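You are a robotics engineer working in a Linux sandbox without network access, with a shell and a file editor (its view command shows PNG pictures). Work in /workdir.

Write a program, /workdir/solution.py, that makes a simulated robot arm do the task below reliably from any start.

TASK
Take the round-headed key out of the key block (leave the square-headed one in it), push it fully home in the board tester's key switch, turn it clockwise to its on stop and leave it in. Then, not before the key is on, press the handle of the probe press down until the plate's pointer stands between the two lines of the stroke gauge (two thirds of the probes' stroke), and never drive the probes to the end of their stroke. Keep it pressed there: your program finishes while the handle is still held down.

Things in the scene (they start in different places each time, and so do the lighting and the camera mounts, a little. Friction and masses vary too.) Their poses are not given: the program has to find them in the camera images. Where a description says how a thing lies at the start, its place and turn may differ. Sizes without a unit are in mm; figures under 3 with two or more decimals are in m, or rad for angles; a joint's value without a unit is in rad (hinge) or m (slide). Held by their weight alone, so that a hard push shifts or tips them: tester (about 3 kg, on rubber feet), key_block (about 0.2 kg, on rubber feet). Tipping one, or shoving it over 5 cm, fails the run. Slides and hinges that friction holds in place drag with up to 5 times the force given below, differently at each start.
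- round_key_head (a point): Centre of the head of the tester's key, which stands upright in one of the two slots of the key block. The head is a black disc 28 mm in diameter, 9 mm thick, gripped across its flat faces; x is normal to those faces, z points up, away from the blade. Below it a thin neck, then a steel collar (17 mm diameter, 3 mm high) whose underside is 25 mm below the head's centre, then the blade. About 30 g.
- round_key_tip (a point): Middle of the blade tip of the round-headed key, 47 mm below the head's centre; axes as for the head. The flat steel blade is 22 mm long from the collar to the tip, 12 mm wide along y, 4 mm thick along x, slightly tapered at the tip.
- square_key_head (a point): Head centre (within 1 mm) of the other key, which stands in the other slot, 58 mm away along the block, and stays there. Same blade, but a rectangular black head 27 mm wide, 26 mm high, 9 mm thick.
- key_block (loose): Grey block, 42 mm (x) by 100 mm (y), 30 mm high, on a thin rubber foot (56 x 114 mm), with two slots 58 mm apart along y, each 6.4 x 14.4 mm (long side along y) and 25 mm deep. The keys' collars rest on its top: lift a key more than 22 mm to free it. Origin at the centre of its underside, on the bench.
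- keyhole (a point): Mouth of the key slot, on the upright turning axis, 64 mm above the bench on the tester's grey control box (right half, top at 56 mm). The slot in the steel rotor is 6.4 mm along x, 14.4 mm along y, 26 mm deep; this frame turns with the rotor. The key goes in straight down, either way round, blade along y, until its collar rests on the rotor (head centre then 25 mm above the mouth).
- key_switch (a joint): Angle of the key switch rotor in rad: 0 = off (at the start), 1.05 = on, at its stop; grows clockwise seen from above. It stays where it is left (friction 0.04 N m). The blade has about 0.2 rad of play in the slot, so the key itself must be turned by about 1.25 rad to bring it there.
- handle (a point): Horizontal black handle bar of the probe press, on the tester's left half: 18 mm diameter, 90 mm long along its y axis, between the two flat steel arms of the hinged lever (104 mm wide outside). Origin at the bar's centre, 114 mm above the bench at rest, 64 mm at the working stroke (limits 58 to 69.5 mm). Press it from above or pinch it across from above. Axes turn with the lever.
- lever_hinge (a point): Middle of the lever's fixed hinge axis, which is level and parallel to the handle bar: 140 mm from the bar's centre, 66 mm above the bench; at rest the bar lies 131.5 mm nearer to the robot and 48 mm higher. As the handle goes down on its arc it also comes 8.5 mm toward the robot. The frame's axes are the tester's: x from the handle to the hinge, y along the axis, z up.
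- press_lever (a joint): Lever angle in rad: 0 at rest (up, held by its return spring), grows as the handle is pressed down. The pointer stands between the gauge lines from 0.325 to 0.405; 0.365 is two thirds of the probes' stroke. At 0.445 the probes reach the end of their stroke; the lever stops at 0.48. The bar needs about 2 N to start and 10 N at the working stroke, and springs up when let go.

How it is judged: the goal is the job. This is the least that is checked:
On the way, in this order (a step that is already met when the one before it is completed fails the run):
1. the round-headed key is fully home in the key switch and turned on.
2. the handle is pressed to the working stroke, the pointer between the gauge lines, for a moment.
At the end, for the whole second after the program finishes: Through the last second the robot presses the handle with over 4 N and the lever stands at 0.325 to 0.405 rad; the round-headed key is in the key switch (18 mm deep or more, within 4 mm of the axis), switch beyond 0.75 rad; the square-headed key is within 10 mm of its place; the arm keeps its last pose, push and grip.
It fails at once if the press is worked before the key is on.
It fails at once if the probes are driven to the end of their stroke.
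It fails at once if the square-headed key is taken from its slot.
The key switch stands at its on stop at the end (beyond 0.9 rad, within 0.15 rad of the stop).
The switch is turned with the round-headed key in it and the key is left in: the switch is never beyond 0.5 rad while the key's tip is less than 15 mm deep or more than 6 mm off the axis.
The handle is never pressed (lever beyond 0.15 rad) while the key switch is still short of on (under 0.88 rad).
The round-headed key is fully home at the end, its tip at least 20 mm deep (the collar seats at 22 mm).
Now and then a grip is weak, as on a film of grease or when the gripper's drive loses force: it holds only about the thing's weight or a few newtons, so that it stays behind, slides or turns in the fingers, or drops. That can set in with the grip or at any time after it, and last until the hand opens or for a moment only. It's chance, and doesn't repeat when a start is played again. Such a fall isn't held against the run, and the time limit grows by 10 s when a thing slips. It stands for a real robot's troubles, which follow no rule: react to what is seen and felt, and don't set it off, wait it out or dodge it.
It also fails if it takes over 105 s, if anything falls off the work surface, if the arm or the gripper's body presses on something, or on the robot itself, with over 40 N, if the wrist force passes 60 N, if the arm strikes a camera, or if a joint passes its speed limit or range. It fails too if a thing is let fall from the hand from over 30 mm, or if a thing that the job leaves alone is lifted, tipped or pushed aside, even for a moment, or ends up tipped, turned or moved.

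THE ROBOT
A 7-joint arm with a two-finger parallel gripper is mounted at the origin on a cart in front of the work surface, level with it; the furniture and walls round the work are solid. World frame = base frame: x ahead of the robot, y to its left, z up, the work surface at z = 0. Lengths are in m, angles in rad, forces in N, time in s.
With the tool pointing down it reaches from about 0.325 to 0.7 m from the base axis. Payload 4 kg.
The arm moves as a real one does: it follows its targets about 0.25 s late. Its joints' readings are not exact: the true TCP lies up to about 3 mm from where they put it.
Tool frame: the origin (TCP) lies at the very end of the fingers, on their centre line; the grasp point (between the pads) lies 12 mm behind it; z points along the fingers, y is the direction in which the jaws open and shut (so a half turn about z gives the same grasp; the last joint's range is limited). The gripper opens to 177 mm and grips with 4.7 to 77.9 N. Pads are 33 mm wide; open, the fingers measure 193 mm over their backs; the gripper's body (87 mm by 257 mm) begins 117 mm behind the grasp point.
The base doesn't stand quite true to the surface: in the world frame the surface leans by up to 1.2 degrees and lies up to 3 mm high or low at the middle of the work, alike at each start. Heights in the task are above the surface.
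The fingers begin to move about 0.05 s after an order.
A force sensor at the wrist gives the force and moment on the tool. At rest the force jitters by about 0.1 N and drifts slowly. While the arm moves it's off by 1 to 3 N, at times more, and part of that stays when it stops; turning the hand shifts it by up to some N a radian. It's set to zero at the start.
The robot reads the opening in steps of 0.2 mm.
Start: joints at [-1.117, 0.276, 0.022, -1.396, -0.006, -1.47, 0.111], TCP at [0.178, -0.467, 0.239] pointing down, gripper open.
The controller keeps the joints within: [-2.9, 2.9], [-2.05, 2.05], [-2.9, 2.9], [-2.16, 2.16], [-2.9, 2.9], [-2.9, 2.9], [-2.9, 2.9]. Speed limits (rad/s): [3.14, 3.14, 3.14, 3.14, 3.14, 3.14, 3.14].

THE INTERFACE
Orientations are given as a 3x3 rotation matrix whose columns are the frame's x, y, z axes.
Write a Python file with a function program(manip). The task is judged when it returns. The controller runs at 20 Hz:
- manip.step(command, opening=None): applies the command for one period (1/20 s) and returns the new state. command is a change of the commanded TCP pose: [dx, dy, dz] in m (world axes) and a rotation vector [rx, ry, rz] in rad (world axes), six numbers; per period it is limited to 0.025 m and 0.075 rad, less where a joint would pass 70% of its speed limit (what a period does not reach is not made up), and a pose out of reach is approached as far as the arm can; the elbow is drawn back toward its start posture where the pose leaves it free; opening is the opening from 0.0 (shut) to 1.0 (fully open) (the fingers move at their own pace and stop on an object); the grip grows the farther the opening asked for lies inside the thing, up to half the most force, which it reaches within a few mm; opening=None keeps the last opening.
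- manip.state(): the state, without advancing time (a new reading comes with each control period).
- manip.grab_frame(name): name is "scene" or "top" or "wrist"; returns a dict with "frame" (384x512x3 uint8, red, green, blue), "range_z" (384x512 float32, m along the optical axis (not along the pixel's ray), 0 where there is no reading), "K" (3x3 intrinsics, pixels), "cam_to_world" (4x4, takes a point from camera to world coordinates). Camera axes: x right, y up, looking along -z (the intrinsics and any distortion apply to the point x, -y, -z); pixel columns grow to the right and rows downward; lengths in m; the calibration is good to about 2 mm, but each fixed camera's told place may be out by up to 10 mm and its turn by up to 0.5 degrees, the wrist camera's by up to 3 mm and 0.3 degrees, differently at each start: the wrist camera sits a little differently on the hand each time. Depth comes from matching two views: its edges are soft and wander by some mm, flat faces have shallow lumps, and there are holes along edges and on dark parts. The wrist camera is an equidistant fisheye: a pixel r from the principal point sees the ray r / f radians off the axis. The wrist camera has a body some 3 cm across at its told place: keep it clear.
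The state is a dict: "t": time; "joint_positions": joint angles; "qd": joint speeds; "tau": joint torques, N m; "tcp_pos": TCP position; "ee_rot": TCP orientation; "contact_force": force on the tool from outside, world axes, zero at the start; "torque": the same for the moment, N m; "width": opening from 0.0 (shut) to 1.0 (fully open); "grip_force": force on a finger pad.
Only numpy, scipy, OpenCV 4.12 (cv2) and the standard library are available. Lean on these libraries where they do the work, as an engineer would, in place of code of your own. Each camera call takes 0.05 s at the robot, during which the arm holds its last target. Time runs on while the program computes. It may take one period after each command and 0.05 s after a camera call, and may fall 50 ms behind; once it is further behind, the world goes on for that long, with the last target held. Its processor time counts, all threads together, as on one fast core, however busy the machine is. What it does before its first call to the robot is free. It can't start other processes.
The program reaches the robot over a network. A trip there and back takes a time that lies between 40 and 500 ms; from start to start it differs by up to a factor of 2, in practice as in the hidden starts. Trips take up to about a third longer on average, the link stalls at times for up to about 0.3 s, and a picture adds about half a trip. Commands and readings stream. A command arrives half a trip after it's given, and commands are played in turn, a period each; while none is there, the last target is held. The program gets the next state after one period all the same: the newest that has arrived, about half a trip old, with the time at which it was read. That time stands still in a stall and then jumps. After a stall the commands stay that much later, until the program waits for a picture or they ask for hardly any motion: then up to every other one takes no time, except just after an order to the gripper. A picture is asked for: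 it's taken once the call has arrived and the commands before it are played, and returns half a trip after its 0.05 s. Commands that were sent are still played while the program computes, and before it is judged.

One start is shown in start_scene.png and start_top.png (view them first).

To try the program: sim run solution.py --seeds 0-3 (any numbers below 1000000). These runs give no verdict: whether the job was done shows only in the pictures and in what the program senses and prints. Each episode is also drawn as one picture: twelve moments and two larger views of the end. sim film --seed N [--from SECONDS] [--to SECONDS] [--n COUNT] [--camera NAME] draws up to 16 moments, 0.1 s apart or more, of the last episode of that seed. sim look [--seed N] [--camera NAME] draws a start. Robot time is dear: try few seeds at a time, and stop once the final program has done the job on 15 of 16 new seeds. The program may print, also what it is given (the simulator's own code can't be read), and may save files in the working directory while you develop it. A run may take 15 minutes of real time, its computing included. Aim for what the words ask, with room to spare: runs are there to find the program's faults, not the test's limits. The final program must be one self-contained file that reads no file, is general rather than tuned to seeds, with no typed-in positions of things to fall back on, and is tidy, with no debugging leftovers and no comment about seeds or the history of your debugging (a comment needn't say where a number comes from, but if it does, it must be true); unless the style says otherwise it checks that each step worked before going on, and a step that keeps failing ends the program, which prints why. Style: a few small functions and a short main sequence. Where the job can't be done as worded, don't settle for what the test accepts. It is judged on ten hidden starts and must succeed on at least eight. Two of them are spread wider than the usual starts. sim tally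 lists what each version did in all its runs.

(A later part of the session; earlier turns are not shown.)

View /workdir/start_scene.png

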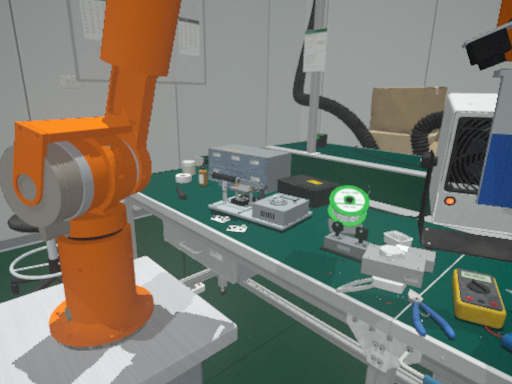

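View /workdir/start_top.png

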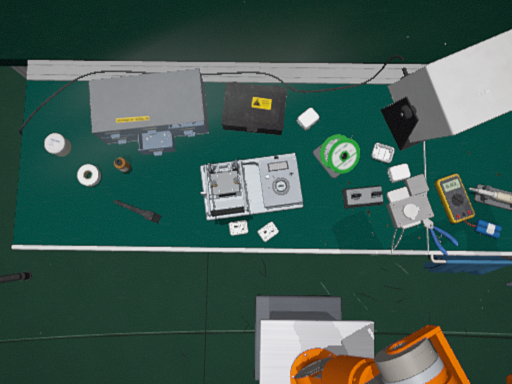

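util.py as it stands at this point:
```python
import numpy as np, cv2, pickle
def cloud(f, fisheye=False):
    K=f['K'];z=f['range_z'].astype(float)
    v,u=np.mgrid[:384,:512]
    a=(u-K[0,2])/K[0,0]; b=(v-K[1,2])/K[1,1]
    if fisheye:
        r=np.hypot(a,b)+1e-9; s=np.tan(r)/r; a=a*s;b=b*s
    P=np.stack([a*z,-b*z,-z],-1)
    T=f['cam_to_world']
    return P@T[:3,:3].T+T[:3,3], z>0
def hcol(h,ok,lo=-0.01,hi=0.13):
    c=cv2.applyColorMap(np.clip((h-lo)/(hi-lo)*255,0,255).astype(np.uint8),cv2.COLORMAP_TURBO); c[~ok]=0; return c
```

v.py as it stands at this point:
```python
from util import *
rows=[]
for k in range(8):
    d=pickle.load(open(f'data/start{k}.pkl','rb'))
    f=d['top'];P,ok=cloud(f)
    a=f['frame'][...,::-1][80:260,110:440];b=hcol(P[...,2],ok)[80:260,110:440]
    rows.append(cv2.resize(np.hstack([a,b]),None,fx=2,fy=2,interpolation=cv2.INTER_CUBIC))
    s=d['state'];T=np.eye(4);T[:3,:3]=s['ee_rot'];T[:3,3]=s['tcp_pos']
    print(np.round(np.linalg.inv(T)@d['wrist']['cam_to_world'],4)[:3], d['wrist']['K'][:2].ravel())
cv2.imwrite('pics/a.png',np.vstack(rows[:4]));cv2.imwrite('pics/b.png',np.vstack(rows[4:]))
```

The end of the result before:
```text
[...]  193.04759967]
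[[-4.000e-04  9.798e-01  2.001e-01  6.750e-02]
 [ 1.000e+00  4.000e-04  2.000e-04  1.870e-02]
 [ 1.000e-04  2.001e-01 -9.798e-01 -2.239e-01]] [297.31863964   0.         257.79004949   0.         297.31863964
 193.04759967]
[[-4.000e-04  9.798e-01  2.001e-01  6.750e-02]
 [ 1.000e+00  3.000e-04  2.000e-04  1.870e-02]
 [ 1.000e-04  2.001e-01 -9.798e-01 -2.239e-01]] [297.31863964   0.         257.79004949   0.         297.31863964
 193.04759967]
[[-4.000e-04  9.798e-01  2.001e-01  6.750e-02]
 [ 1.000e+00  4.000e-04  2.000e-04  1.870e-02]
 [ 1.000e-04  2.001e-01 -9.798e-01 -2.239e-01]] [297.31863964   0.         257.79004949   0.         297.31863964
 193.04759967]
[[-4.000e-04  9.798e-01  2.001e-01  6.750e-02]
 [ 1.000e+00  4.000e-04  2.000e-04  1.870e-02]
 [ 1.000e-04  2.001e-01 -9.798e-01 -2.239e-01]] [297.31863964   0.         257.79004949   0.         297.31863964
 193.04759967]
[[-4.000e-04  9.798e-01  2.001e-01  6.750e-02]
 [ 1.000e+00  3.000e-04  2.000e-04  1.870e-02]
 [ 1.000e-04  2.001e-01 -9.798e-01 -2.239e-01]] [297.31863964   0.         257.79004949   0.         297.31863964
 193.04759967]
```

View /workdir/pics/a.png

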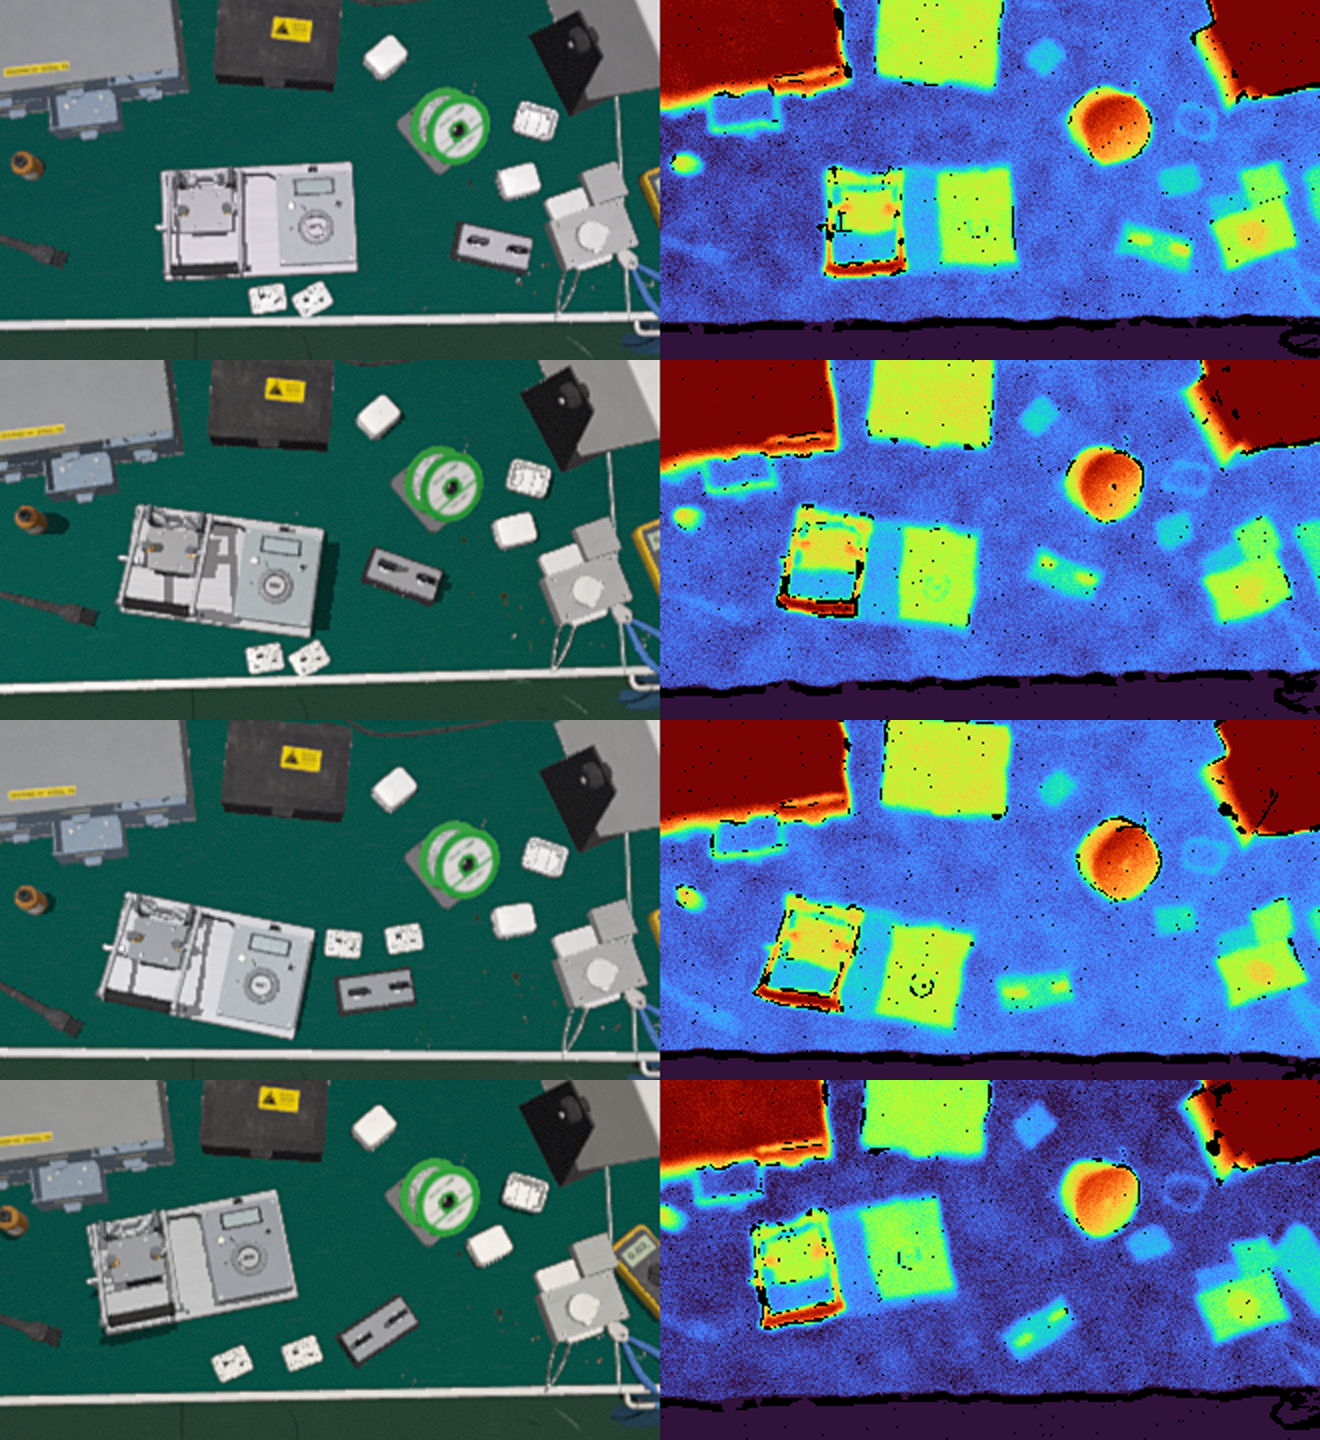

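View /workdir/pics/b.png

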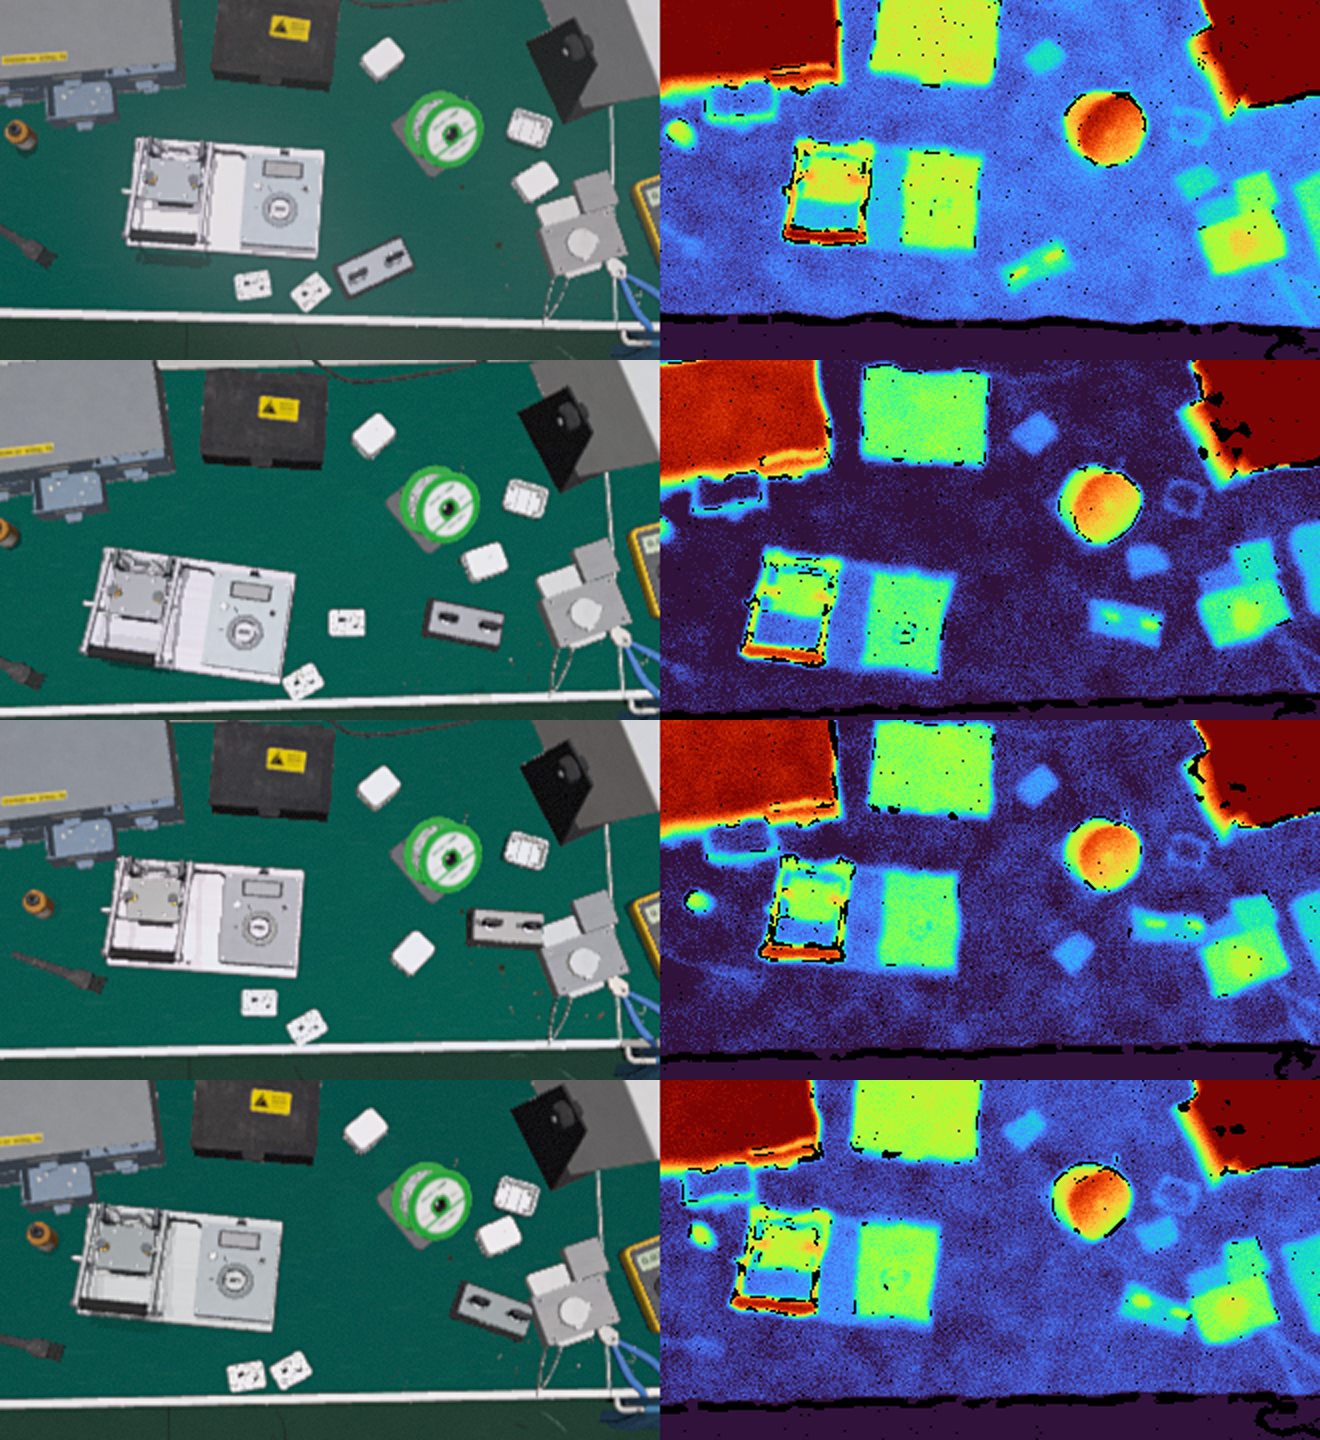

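```bash
cd /workdir; cat > coarse.py <<'E'
from util import *
import time
def fit_plane(P):
    z0=np.percentile(P[:,2],30); c=np.array([0,0,z0])
    A=np.c_[P[:,:2],np.ones(len(P))]
    for tol in (0.015,0.008,0.005,0.004):
        m=np.abs(A@c-P[:,2])<tol
        c=np.linalg.lstsq(A[m],P[m,2],rcond=None)[0]
    return c
X0,Y0,CELL=0.2,-0.5,0.004
def hmap(f):
    P,ok=cloud(f);P=P[ok]
    P=P[(P[:,0]>X0)&(P[:,0]<0.85)&(abs(P[:,1])<0.5)&(P[:,2]>-0.04)]
    c=fit_plane(P[::5])
    h=P[:,2]-P[:,:2]@c[:2]-c[2]
    i=((P[:,:2]-[X0,Y0])/CELL).astype(int)
    S=np.zeros((163,250),np.float32);N=S.copy()
    np.add.at(S,(i[:,0],i[:,1]),h);np.add.at(N,(i[:,0],i[:,1]),1)
    return S/np.maximum(N,1),N>0,c
if __name__=='__main__':
    out=[]
    for k in range(8):
        d=pickle.load(open(f'data/start{k}.pkl','rb'))
        H,ok,c=hmap(d['top']);print(c, c@[.5,0,1])
        if k in(0,4):out.append(cv2.resize(hcol(H,ok)[::-1,::-1],None,fx=4,fy=4,interpolation=0))
    cv2.imwrite('pics/a.png',np.vstack(out))
E
python3 coarse.py
```

View /workdir/pics/a.png

```text
[-0.00528445 -0.01256944  0.0102567 ] 0.007614470262299611
[-0.00021598 -0.00464969  0.00760246] 0.0074944741650258585
[-0.00649915 -0.00690721  0.01432503] 0.011075450878930674
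[-0.00417592 -0.00016881  0.00115113] -0.0009368261462914488
[-0.00245396 -0.01259883  0.01100316] 0.00977617821740735
[-0.00573798 -0.00568012 -0.00466305] -0.007532041381809362
[-0.00225428 -0.00514826 -0.00327666] -0.0044037995021862075
[ 0.00483437 -0.00565023 -0.00219492] 0.00022226364747699075
```

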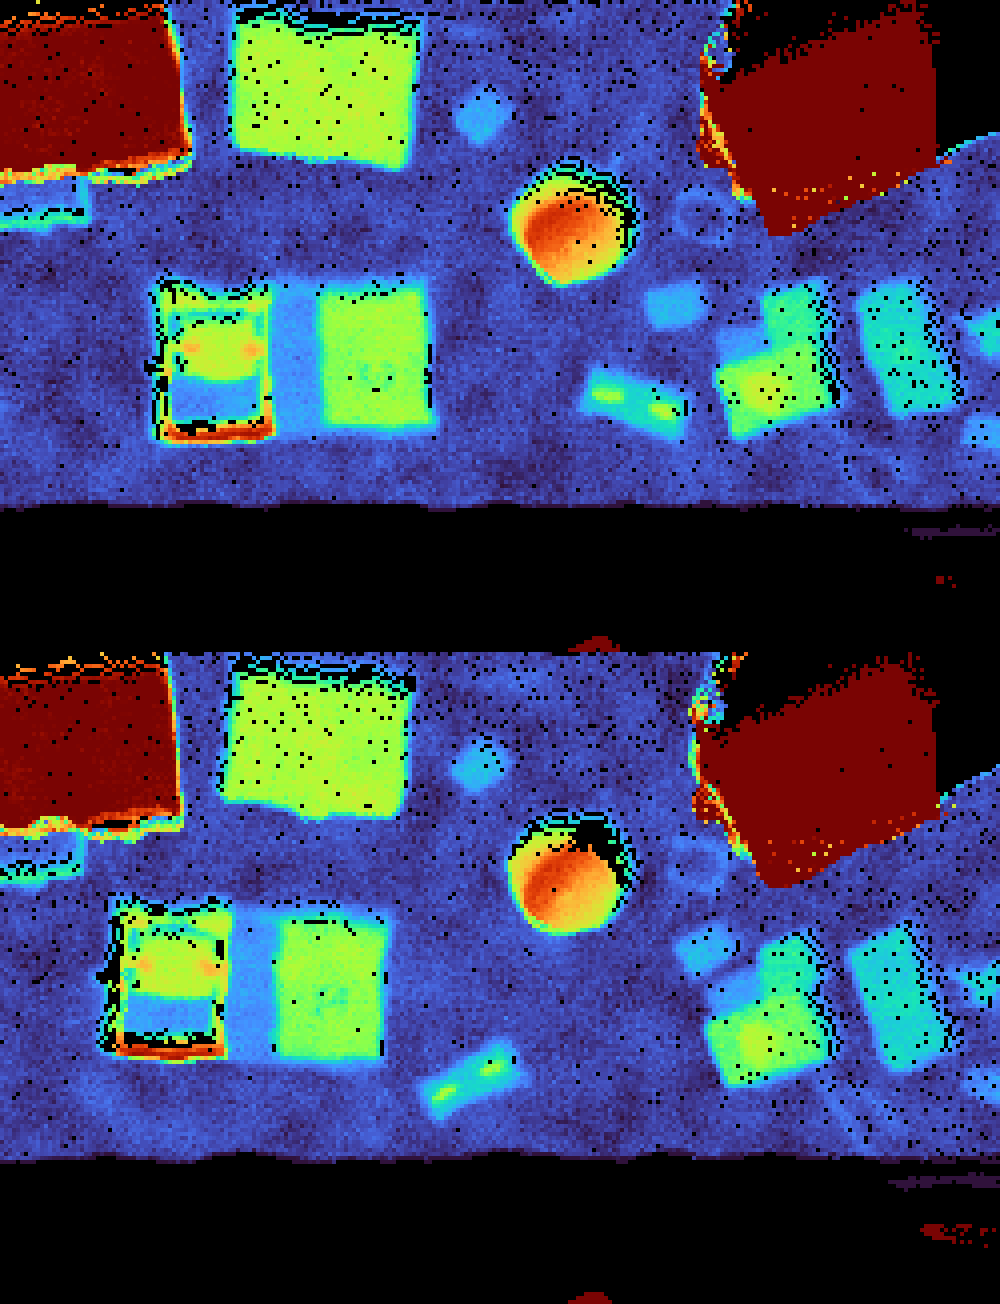

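```bash
cd /workdir; cat > coarse2.py <<'E'
from coarse import *
# boxes: x0,x1,y0,y1,h (mm); None = ignore
TESTER=[(-75,105,-70,230,0),(-60,92,-58,216,14),(-53,87,-52,54,56),(-70,92,104,222,None),(-46,-14,122,190,16),(-5,55,118,194,66),(-66,-56,112,200,112)]
BLOCK=[(-36,36,-62,62,0),(-21,21,-50,50,30),(-5,5,-42,-16,58),(-5,5,16,42,58)]
def match(H,ok,boxes,angles):
    n=int(max(np.hypot(max(abs(b[0]),abs(b[1])),max(abs(b[2]),abs(b[3]))) for b in boxes)/1000/CELL)+1
    g=np.mgrid[-n:n+1,-n:n+1]*CELL*1000
    W=np.pad(ok.astype(np.float32),n);Hh=np.pad(np.clip(H,0,0.13),n)*W
    res=[]
    for a in angles:
        x=np.cos(a)*g[0]+np.sin(a)*g[1];y=-np.sin(a)*g[0]+np.cos(a)*g[1]
        T=np.zeros(x.shape,np.float32);M=T.copy()
        for x0,x1,y0,y1,h in boxes:
            m=(x>=x0)&(x<=x1)&(y>=y0)&(y<=y1)
            T[m]=(h or 0)/1000;M[m]=h is not None
        T=cv2.GaussianBlur(T,(0,0),1.0)
        cc=lambda A,B:cv2.matchTemplate(A,B,cv2.TM_CCORR)
        seen=cc(W,M)
        e=(cc(Hh*Hh,M)-2*cc(Hh,M*T)+cc(W,M*T*T)+(M.sum()-seen)*0.02**2)/M.sum()
        i,j=np.unravel_index(e.argmin(),e.shape)
        res.append((np.sqrt(e[i,j]),X0+(i+.5)*CELL,Y0+(j+.5)*CELL,a))
    return min(res)
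def find(f):
    H,ok,c=hmap(f)
    return match(H,ok,TESTER,np.arange(-1,1.01,.06)),match(H,ok,BLOCK,np.arange(-1.57,1.57,.1)),c
if __name__=='__main__':
    for k in range(8):
        d=pickle.load(open(f'data/start{k}.pkl','rb'))
        t=time.process_time();r=find(d['top']);print(np.round(r[0],3),np.round(r[1],3),time.process_time()-t)
E
python3 coarse2.py
```

```text
[0.01  0.478 0.126 0.02 ] [ 0.008  0.45  -0.134 -0.27 ] 0.287052829
[ 0.011  0.49   0.186 -0.16 ] [ 0.007  0.502 -0.002 -0.37 ] 0.21403973999999992
[ 0.01   0.446  0.218 -0.22 ] [0.007 0.438 0.058 0.13 ] 0.21186549
[0.011 0.53  0.222 0.14 ] [0.006 0.43  0.038 0.53 ] 0.21025010999999982
[ 0.011  0.498  0.17  -0.1  ] [0.005 0.422 0.03  0.43 ] 0.21205202999999995
[ 0.011  0.442  0.222 -0.16 ] [ 0.007  0.446 -0.094 -0.27 ] 0.21190243000000009
[ 0.011  0.514  0.21  -0.16 ] [ 0.01   0.518 -0.158 -0.07 ] 0.21961249000000005
[ 0.011  0.51   0.218 -0.16 ] [ 0.013  0.474 -0.146 -0.27 ] 0.21936343999999997
```

```bash
cd /workdir; (cat util.py; sed '1d;/^if __name__/,$d' coarse.py; sed '1d;/^if __name__/,$d' coarse2.py) > lib0.py; cat >> lib0.py <<'E'
from scipy.spatial.transform import Rotation as Rot
import os
def down(yaw): 
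    c,s=np.cos(yaw),np.sin(yaw); return np.array([[c,s,0],[s,-c,0],[0,0,-1.]])
class Arm:
    def __init__(s,m):
        s.m=m;s.s=m.state();s.p=s.s['tcp_pos'].copy();s.R=s.s['ee_rot'].copy();s.log=[];s.shots=[]
    def step(s,p=None,R=None,op=None):
        p=s.p if p is None else p;R=s.R if R is None else R
        s.s=s.m.step(np.r_[p-s.p,Rot.from_matrix(R@s.R.T).as_rotvec()],op);s.p=np.array(p);s.R=R
        s.log.append(dict(s.s,cp=s.p,cR=s.R))
    def move(s,p,R=None,v=0.3,w=1.0,op=None):
        R=s.R if R is None else R
        p0,R0=s.p,s.R;p=np.array(p,float);rv=Rot.from_matrix(R@R0.T).as_rotvec()
        n=max(3,int(np.ceil(1.5*20*max(np.linalg.norm(p-p0)/v,np.linalg.norm(rv)/w))))
        for i in range(1,n+1):
            u=i/n;u=u*u*(3-2*u)
            s.step(p0+u*(p-p0),Rot.from_rotvec(u*rv).as_matrix()@R0,op)
    def wait(s,t,op=None):
        for i in range(int(t*20)):s.step(op=op)
    def shot(s,name):
        s.wait(0.6);f=s.m.grab_frame('wrist');f['s']=s.m.state();f['name']=name;s.shots.append(f)
        print(name,round(f['s']['t'],2),np.round((f['s']['tcp_pos']-s.p)*1000,2),np.round(Rot.from_matrix(f['s']['ee_rot']@s.R.T).as_rotvec(),4),np.round(f['s']['joint_positions'],2),np.round(f['s']['contact_force'],1))
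E
cat lib0.py > survey.py; cat >> survey.py <<'E'
def program(manip):
    a=Arm(manip);top=manip.grab_frame('top');T,B,c=find(top);print(T,B)
    b=np.array([B[1],B[2],0]);k=np.array([T[1],T[2],0]);Z=np.array([0,0,1.])
    bx=np.array([np.cos(B[3]),np.sin(B[3]),0]);by=np.cross(Z,bx)
    tx=np.array([np.cos(T[3]),np.sin(T[3]),0]);ty=np.cross(Z,tx)
    a.move([0.35,-0.3,0.25],down(-0.5))
    a.move(b+0.12*Z+0.05*bx,down(B[3]));a.shot('b0')
    a.move(b+0.10*Z,down(B[3]+np.pi/2));a.shot('b90')
    a.move(b+0.10*Z-0.09*bx,down(B[3]+np.pi/2));a.shot('b90off')
    a.move(b+0.10*Z,op=0.2);a.wait(1);a.shot('b90 narrow')
    a.move(k+0.16*Z,down(T[3]+np.pi/2));a.shot('k90hi')
    a.move(k+0.10*Z,op=1);a.wait(1);a.shot('k90')
    a.move(k+0.10*Z,down(T[3]));a.shot('k0')
    a.move(k+0.16*Z)
    a.move(k+0.15*Z-0.061*tx+0.156*ty);a.shot('h0')
    a.move(k+0.15*Z-0.061*tx+0.156*ty,down(T[3]+np.pi/2));a.shot('h90')
    a.move(k+0.15*Z+0.03*ty-0.035*tx,op=0)
    a.move(k+0.07*Z+0.03*ty-0.035*tx);a.wait(1);a.shot('shut')
    f0=a.s['contact_force'][2]
    for i in range(300):
        a.step(a.p-Z*0.0002)
        if a.s['contact_force'][2]-f0>10:break
    a.wait(1);a.shot('touch')
    a.move(a.p+Z*0.03);a.wait(1)
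    pickle.dump(dict(shots=a.shots,log=a.log,T=T,B=B,top=top),open('data/survey_%d.pkl'%(T[1]*1e3+T[2]*1e6),'wb'))
E
sim run survey.py --seeds 0; ls data pics
```

```text
seed 0: ran (37.9 s, 0.2 s of it while the program computed)
  peaks (forces smoothed over 0.04 s; joint_speed as a share of its limit): {'wrist_N': 26.17, 'joint_speed': 0.33}
  printed:
    (np.float32(0.010487221), np.float64(0.446), np.float64(0.21799999999999997), np.float64(-0.2199999999999993)) (np.float32(0.0071919453), np.float64(0.43800000000000006), np.float64(0.05800000000000005), np.float64(0.13000000000000145))
    b0 4.76 [-1.93 -1.87  2.36] [-0.0036 -0.0025 -0.004 ] [ 0.02  0.28  0.28 -1.71 -0.09 -1.16  0.2 ] [-3.5 -1.9 -0.2]
    b90 8.12 [-2.97  0.54  2.78] [ 0.0028 -0.0027  0.0019] [ 0.11  0.21  0.17 -1.86 -0.04 -1.07 -1.41] [-2.  -5.6  0.3]
    b90off 9.63 [-1.92  0.05  2.35] [ 0.003  -0.0026 -0.0009] [ 0.23  0.04  0.06 -2.06 -0.   -1.03 -1.42] [-1.7 -5.8 -0.1]
    b90 narrow 12.12 [-1.83  0.17  2.32] [ 0.003  -0.0026 -0.0001] [ 0.25  0.24  0.   -1.83  0.   -1.07 -1.45] [-2.  -5.7 -0.4]
    k90hi 13.97 [-1.85  0.22  2.28] [ 0.0018 -0.0035 -0.0008] [ 0.53  0.29  0.05 -1.58 -0.01 -1.26 -0.77] [-3.4 -5.   0.5]
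    k90 16.29 [-2.75 -0.41  1.65] [ 0.001  -0.0018 -0.0001] [ 0.56  0.35  0.01 -1.68 -0.   -1.11 -0.78] [-2.9 -5.3 -0.1]
    k0 19.7 [-1.46  0.38  2.29] [-0.0032 -0.0023 -0.0003] [ 0.7   0.39 -0.18 -1.64  0.07 -1.12  0.72] [-2.7 -0.6 -0.1]
    h0 21.85 [-2.1   0.61  2.4 ] [-0.0033 -0.0023  0.0009] [ 0.85  0.47 -0.01 -1.35  0.   -1.32  1.05] [-2.4 -0.6  0.1]
    h90 25.42 [-1.76 -0.67  3.65] [ 0.0024 -0.0046 -0.0008] [ 0.71  0.43  0.19 -1.4  -0.08 -1.31 -0.45] [-2.6 -4.8  0. ]
    shut 28.77 [-1.8   0.21  2.3 ] [ 0.0021 -0.0036 -0.0001] [ 0.65  0.36  0.02 -1.74 -0.01 -1.03 -0.69] [-2.6 -4.9 -0.1]
    touch 35.17 [-1.86  0.19  5.71] [ 0.001  -0.0054 -0.0005] [ 0.68  0.39 -0.03 -1.75  0.01 -0.99 -0.7 ] [-7.9 -7.6 25.7]
seed 0 drawn, picture: /workdir/pics/film_9_0.png
1 run
data:
start0.pkl
start1.pkl
start2.pkl
start3.pkl
start4.pkl
start5.pkl
start6.pkl
start7.pkl
survey_218445.pkl

pics:
a.png
b.png
film_9_0.png
look_1.png
look_2.png
look_3.png
```

```bash
cd /workdir; cat > v.py <<'E'
from util import *
d=pickle.load(open('data/survey_218445.pkl','rb'))
S=d['shots']
ims=[f['frame'][...,::-1] for f in S]+[np.zeros((384,512,3),np.uint8)]
cv2.imwrite('pics/a.png',np.vstack([np.hstack(ims[i:i+3]) for i in range(0,12,3)]))
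ims=[]
for f in S:
    P,ok=cloud(f,True);ims.append(hcol(P[...,2],ok))
ims.append(ims[0]*0)
cv2.imwrite('pics/b.png',np.vstack([np.hstack(ims[i:i+3]) for i in range(0,12,3)]))
for l in d['log'][-85:-25]: print(round(l['t'],3),np.round(l['cp'][2]*1e3,2),np.round(l['tcp_pos']*1e3,2),np.round(l['contact_force'],1),np.round(l['torque'],2),l['width'],l['grip_force'])
E
python3 v.py
```

View /workdir/pics/a.png

View /workdir/pics/b.png

View /workdir/pics/film_9_0.png

```text
31.783 58.0 [416.54 255.07  62.69] [-2.6 -4.9  0.1] [-0.14  0.1   0.07] 0.002435174746335964 0.0
31.825 57.8 [416.55 255.08  62.53] [-2.5 -4.9  0.1] [-0.17  0.11  0.05] 0.002435174746335964 0.0
31.883 57.6 [416.55 255.07  62.3 ] [-2.7 -5.   0. ] [-0.15  0.11  0.04] 0.002435174746335964 0.0
31.917 57.4 [416.55 255.08  62.17] [-2.7 -5.   0.1] [-0.15  0.09  0.05] 0.002435174746335964 0.0
31.975 57.2 [416.54 255.07  61.92] [-2.8 -5.1  0.1] [-0.14  0.09  0.05] 0.002435174746335964 0.0
32.025 57.0 [416.55 255.08  61.74] [-2.7 -4.9  0.3] [-0.14  0.11  0.05] 0.002435174746335964 0.0
32.075 56.8 [416.54 255.08  61.54] [-2.6 -4.9  0.3] [-0.15  0.1   0.05] 0.002435174746335964 0.0
32.125 56.6 [416.56 255.07  61.34] [-2.7 -4.9  0.3] [-0.16  0.09  0.06] 0.002435174746335964 0.0
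32.167 56.4 [416.55 255.06  61.17] [-2.8 -5.   0.4] [-0.16  0.11  0.07] 0.002435174746335964 0.0
32.225 56.2 [416.55 255.09  60.94] [-2.8 -5.   0.1] [-0.16  0.1   0.06] 0.002435174746335964 0.0
32.283 56.0 [416.55 255.07  60.71] [-2.6 -5.   0.1] [-0.14  0.11  0.04] 0.002435174746335964 0.0
32.333 55.8 [416.55 255.08  60.52] [-2.8 -5.1  0. ] [-0.15  0.1   0.05] 0.002435174746335964 0.0
32.367 55.6 [416.55 255.08  60.37] [-3.  -4.9  0.3] [-0.14  0.1   0.06] 0.002435174746335964 0.0
32.433 55.4 [416.54 255.09  60.1 ] [-2.8 -5.1  0. ] [-0.15  0.1   0.04] 0.002435174746335964 0.0
32.483 55.2 [416.55 255.07  59.9 ] [-2.8 -4.8  0.2] [-0.15  0.12  0.07] 0.002435174746335964 0.0
32.533 55.0 [416.54 255.07  59.7 ] [-2.7 -5.1 -0.1] [-0.14  0.1   0.05] 0.002435174746335964 0.0
32.583 54.8 [416.55 255.08  59.51] [-2.7 -5.   0. ] [-0.15  0.11  0.05] 0.002435174746335964 0.0
32.633 54.6 [416.55 255.07  59.3 ] [-2.6 -5.5  0.1] [-0.18  0.1   0.06] 0.002435174746335964 0.0
32.683 54.4 [416.55 255.07  59.1 ] [-2.8 -5.3  0.3] [-0.17  0.1   0.06] 0.002435174746335964 0.0
32.733 54.2 [416.55 255.07  58.91] [-2.7 -5.1  0.3] [-0.14  0.1   0.06] 0.002435174746335964 0.0
32.783 54.0 [416.54 255.08  58.7 ] [-2.9 -5.2  0.6] [-0.13  0.12  0.06] 0.002435174746335964 0.0
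32.833 53.8 [416.55 255.07  58.51] [-3.1 -5.2  1. ] [-0.15  0.13  0.05] 0.002435174746335964 0.45183901191123094
32.875 53.6 [416.56 255.07  58.48] [-3.4 -5.3  2.2] [-0.22  0.23  0.05] 0.002435174746335964 0.9312334359839269
32.933 53.4 [416.57 255.07  58.44] [-3.9 -5.5  4.1] [-0.24  0.38  0.04] 0.002435174746335964 1.8457386374433327
32.983 53.2 [416.58 255.08  58.41] [-4.3 -5.4  5.8] [-0.31  0.47  0.04] 0.002435174746335964 2.675928384614963
33.033 53.0 [416.57 255.09  58.38] [-4.7 -5.7  7.4] [-0.36  0.58  0.06] 0.002435174746335964 3.4980088642669216
33.083 52.8 [416.57 255.08  58.36] [-4.7 -5.8  8.7] [-0.42  0.62  0.05] 0.002435174746335964 4.110603112518447
33.125 52.6 [416.57 255.08  58.35] [-5.1 -5.7  9.7] [-0.45  0.7   0.02] 0.002435174746335964 4.619201519232092
33.175 52.4 [416.56 255.07  58.31] [-5.1 -6.1 10.9] [-0.52  0.76  0.06] 0.002435174746335964 5.219592017226876
33.225 52.4 [416.57 255.08  58.31] [-5.4 -6.2 12.1] [-0.58  0.83  0.05] 0.002435174746335964 5.826097104154542
33.275 52.4 [416.57 255.08  58.29] [-5.5 -6.4 13.2] [-0.62  0.91  0.03] 0.002435174746335964 6.433247774330084
33.317 52.4 [416.56 255.07  58.26] [-5.9 -6.7 14.4] [-0.64  0.96  0.05] 0.002435174746335964 6.939087519604072
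33.375 52.4 [416.57 255.08  58.26] [-6.2 -6.6 15.8] [-0.73  1.06  0.05] 0.002435174746335964 7.6513494404935045
33.433 52.4 [416.56 255.09  58.23] [-6.4 -7.  17.3] [-0.78  1.14  0.05] 0.002435174746335964 8.36442965111928
33.483 52.4 [416.54 255.1   58.22] [-6.8 -6.9 18.4] [-0.83  1.21  0.05] 0.002435174746335964 8.977135547429498
33.533 52.4 [416.56 255.09  58.2 ] [-7.2 -7.3 19.6] [-0.87  1.27  0.04] 0.002435174746335964 9.59116611497791
33.558 52.4 [416.56 255.09  58.19] [-7.2 -7.4 20.2] [-0.9   1.33  0.05] 0.002435174746335964 9.896877142955418
33.633 52.4 [416.55 255.09  58.16] [-7.7 -7.5 21.8] [-0.97  1.43  0.03] 0.002435174746335964 10.786715069189086
33.675 52.4 [416.55 255.11  58.16] [-7.7 -7.7 22.7] [-1.02  1.49  0.04] 0.002435174746335964 11.14605413240497
33.725 52.4 [416.54 255.09  58.15] [-8.  -7.8 23.4] [-1.05  1.49  0.05] 0.002435174746335964 11.466022179738502
33.783 52.4 [416.56 255.1   58.14] [-8.1 -7.8 23.6] [-1.07  1.55  0.04] 0.002435174746335964 11.746769345045323
33.817 52.4 [416.55 255.1   58.15] [-8.  -7.9 24. ] [-1.05  1.55  0.05] 0.002435174746335964 11.855484216939658
33.875 52.4 [416.54 255.1   58.13] [-8.2 -7.9 24.2] [-1.06  1.58  0.04] 0.002435174746335964 11.99275696199038
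33.933 52.4 [416.56 255.1   58.14] [-8.4 -7.9 24.4] [-1.06  1.57  0.04] 0.002435174746335964 12.081679700932
33.975 52.4 [416.54 255.1   58.14] [-8.2 -8.  24.5] [-1.08  1.57  0.04] 0.002435174746335964 12.133857864537276
34.025 52.4 [416.55 255.09  58.14] [-8.4 -8.  24.6] [-1.09  1.59  0.03] 0.002435174746335964 12.184491506850463
34.075 52.4 [416.55 255.1   58.13] [-8.2 -7.9 24.7] [-1.1   1.55  0.04] 0.002435174746335964 12.228200727331568
34.133 52.4 [416.55 255.1   58.14] [-8.2 -8.  24.8] [-1.08  1.57  0.05] 0.002435174746335964 12.271667415261618
34.158 52.4 [416.54 255.09  58.12] [-8.2 -8.  25. ] [-1.07  1.56  0.03] 0.002435174746335964 12.286641819955548
34.225 52.4 [416.55 255.1   58.13] [-8.1 -8.  25. ] [-1.07  1.54  0.05] 0.002435174746335964 12.328291188823641
34.275 52.4 [416.53 255.09  58.12] [-8.1 -8.  25. ] [-1.07  1.57  0.04] 0.002435174746335964 12.357349559169961
34.325 52.4 [416.54 255.1   58.13] [-8.2 -7.9 25. ] [-1.05  1.52  0.06] 0.002435174746335964 12.381357310077874
34.375 52.4 [416.53 255.11  58.12] [-8.  -7.8 25.1] [-1.06  1.54  0.05] 0.002435174746335964 12.407896324366448
34.425 52.4 [416.54 255.1   58.13] [-8.  -7.9 25.1] [-1.08  1.54  0.04] 0.002435174746335964 12.435054618108552
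34.483 52.4 [416.55 255.09  58.12] [-8.  -7.8 25.2] [-1.05  1.53  0.03] 0.002435174746335964 12.4642875756399
34.517 52.4 [416.53 255.08  58.12] [-8.  -7.9 25.3] [-1.04  1.52  0.04] 0.002435174746335964 12.479329736888758
34.567 52.4 [416.53 255.1   58.12] [-8.1 -7.9 25.4] [-1.07  1.52  0.04] 0.002435174746335964 12.504083336825715
34.625 52.4 [416.54 255.09  58.13] [-8.  -7.8 25.4] [-1.04  1.52  0.06] 0.002435174746335964 12.53038053495402
34.683 52.4 [416.54 255.11  58.12] [-7.9 -7.9 25.5] [-1.03  1.53  0.04] 0.002435174746335964 12.553881021594862
34.733 52.4 [416.54 255.1   58.12] [-8.  -7.9 25.5] [-1.02  1.49  0.04] 0.002435174746335964 12.577403250543284
```

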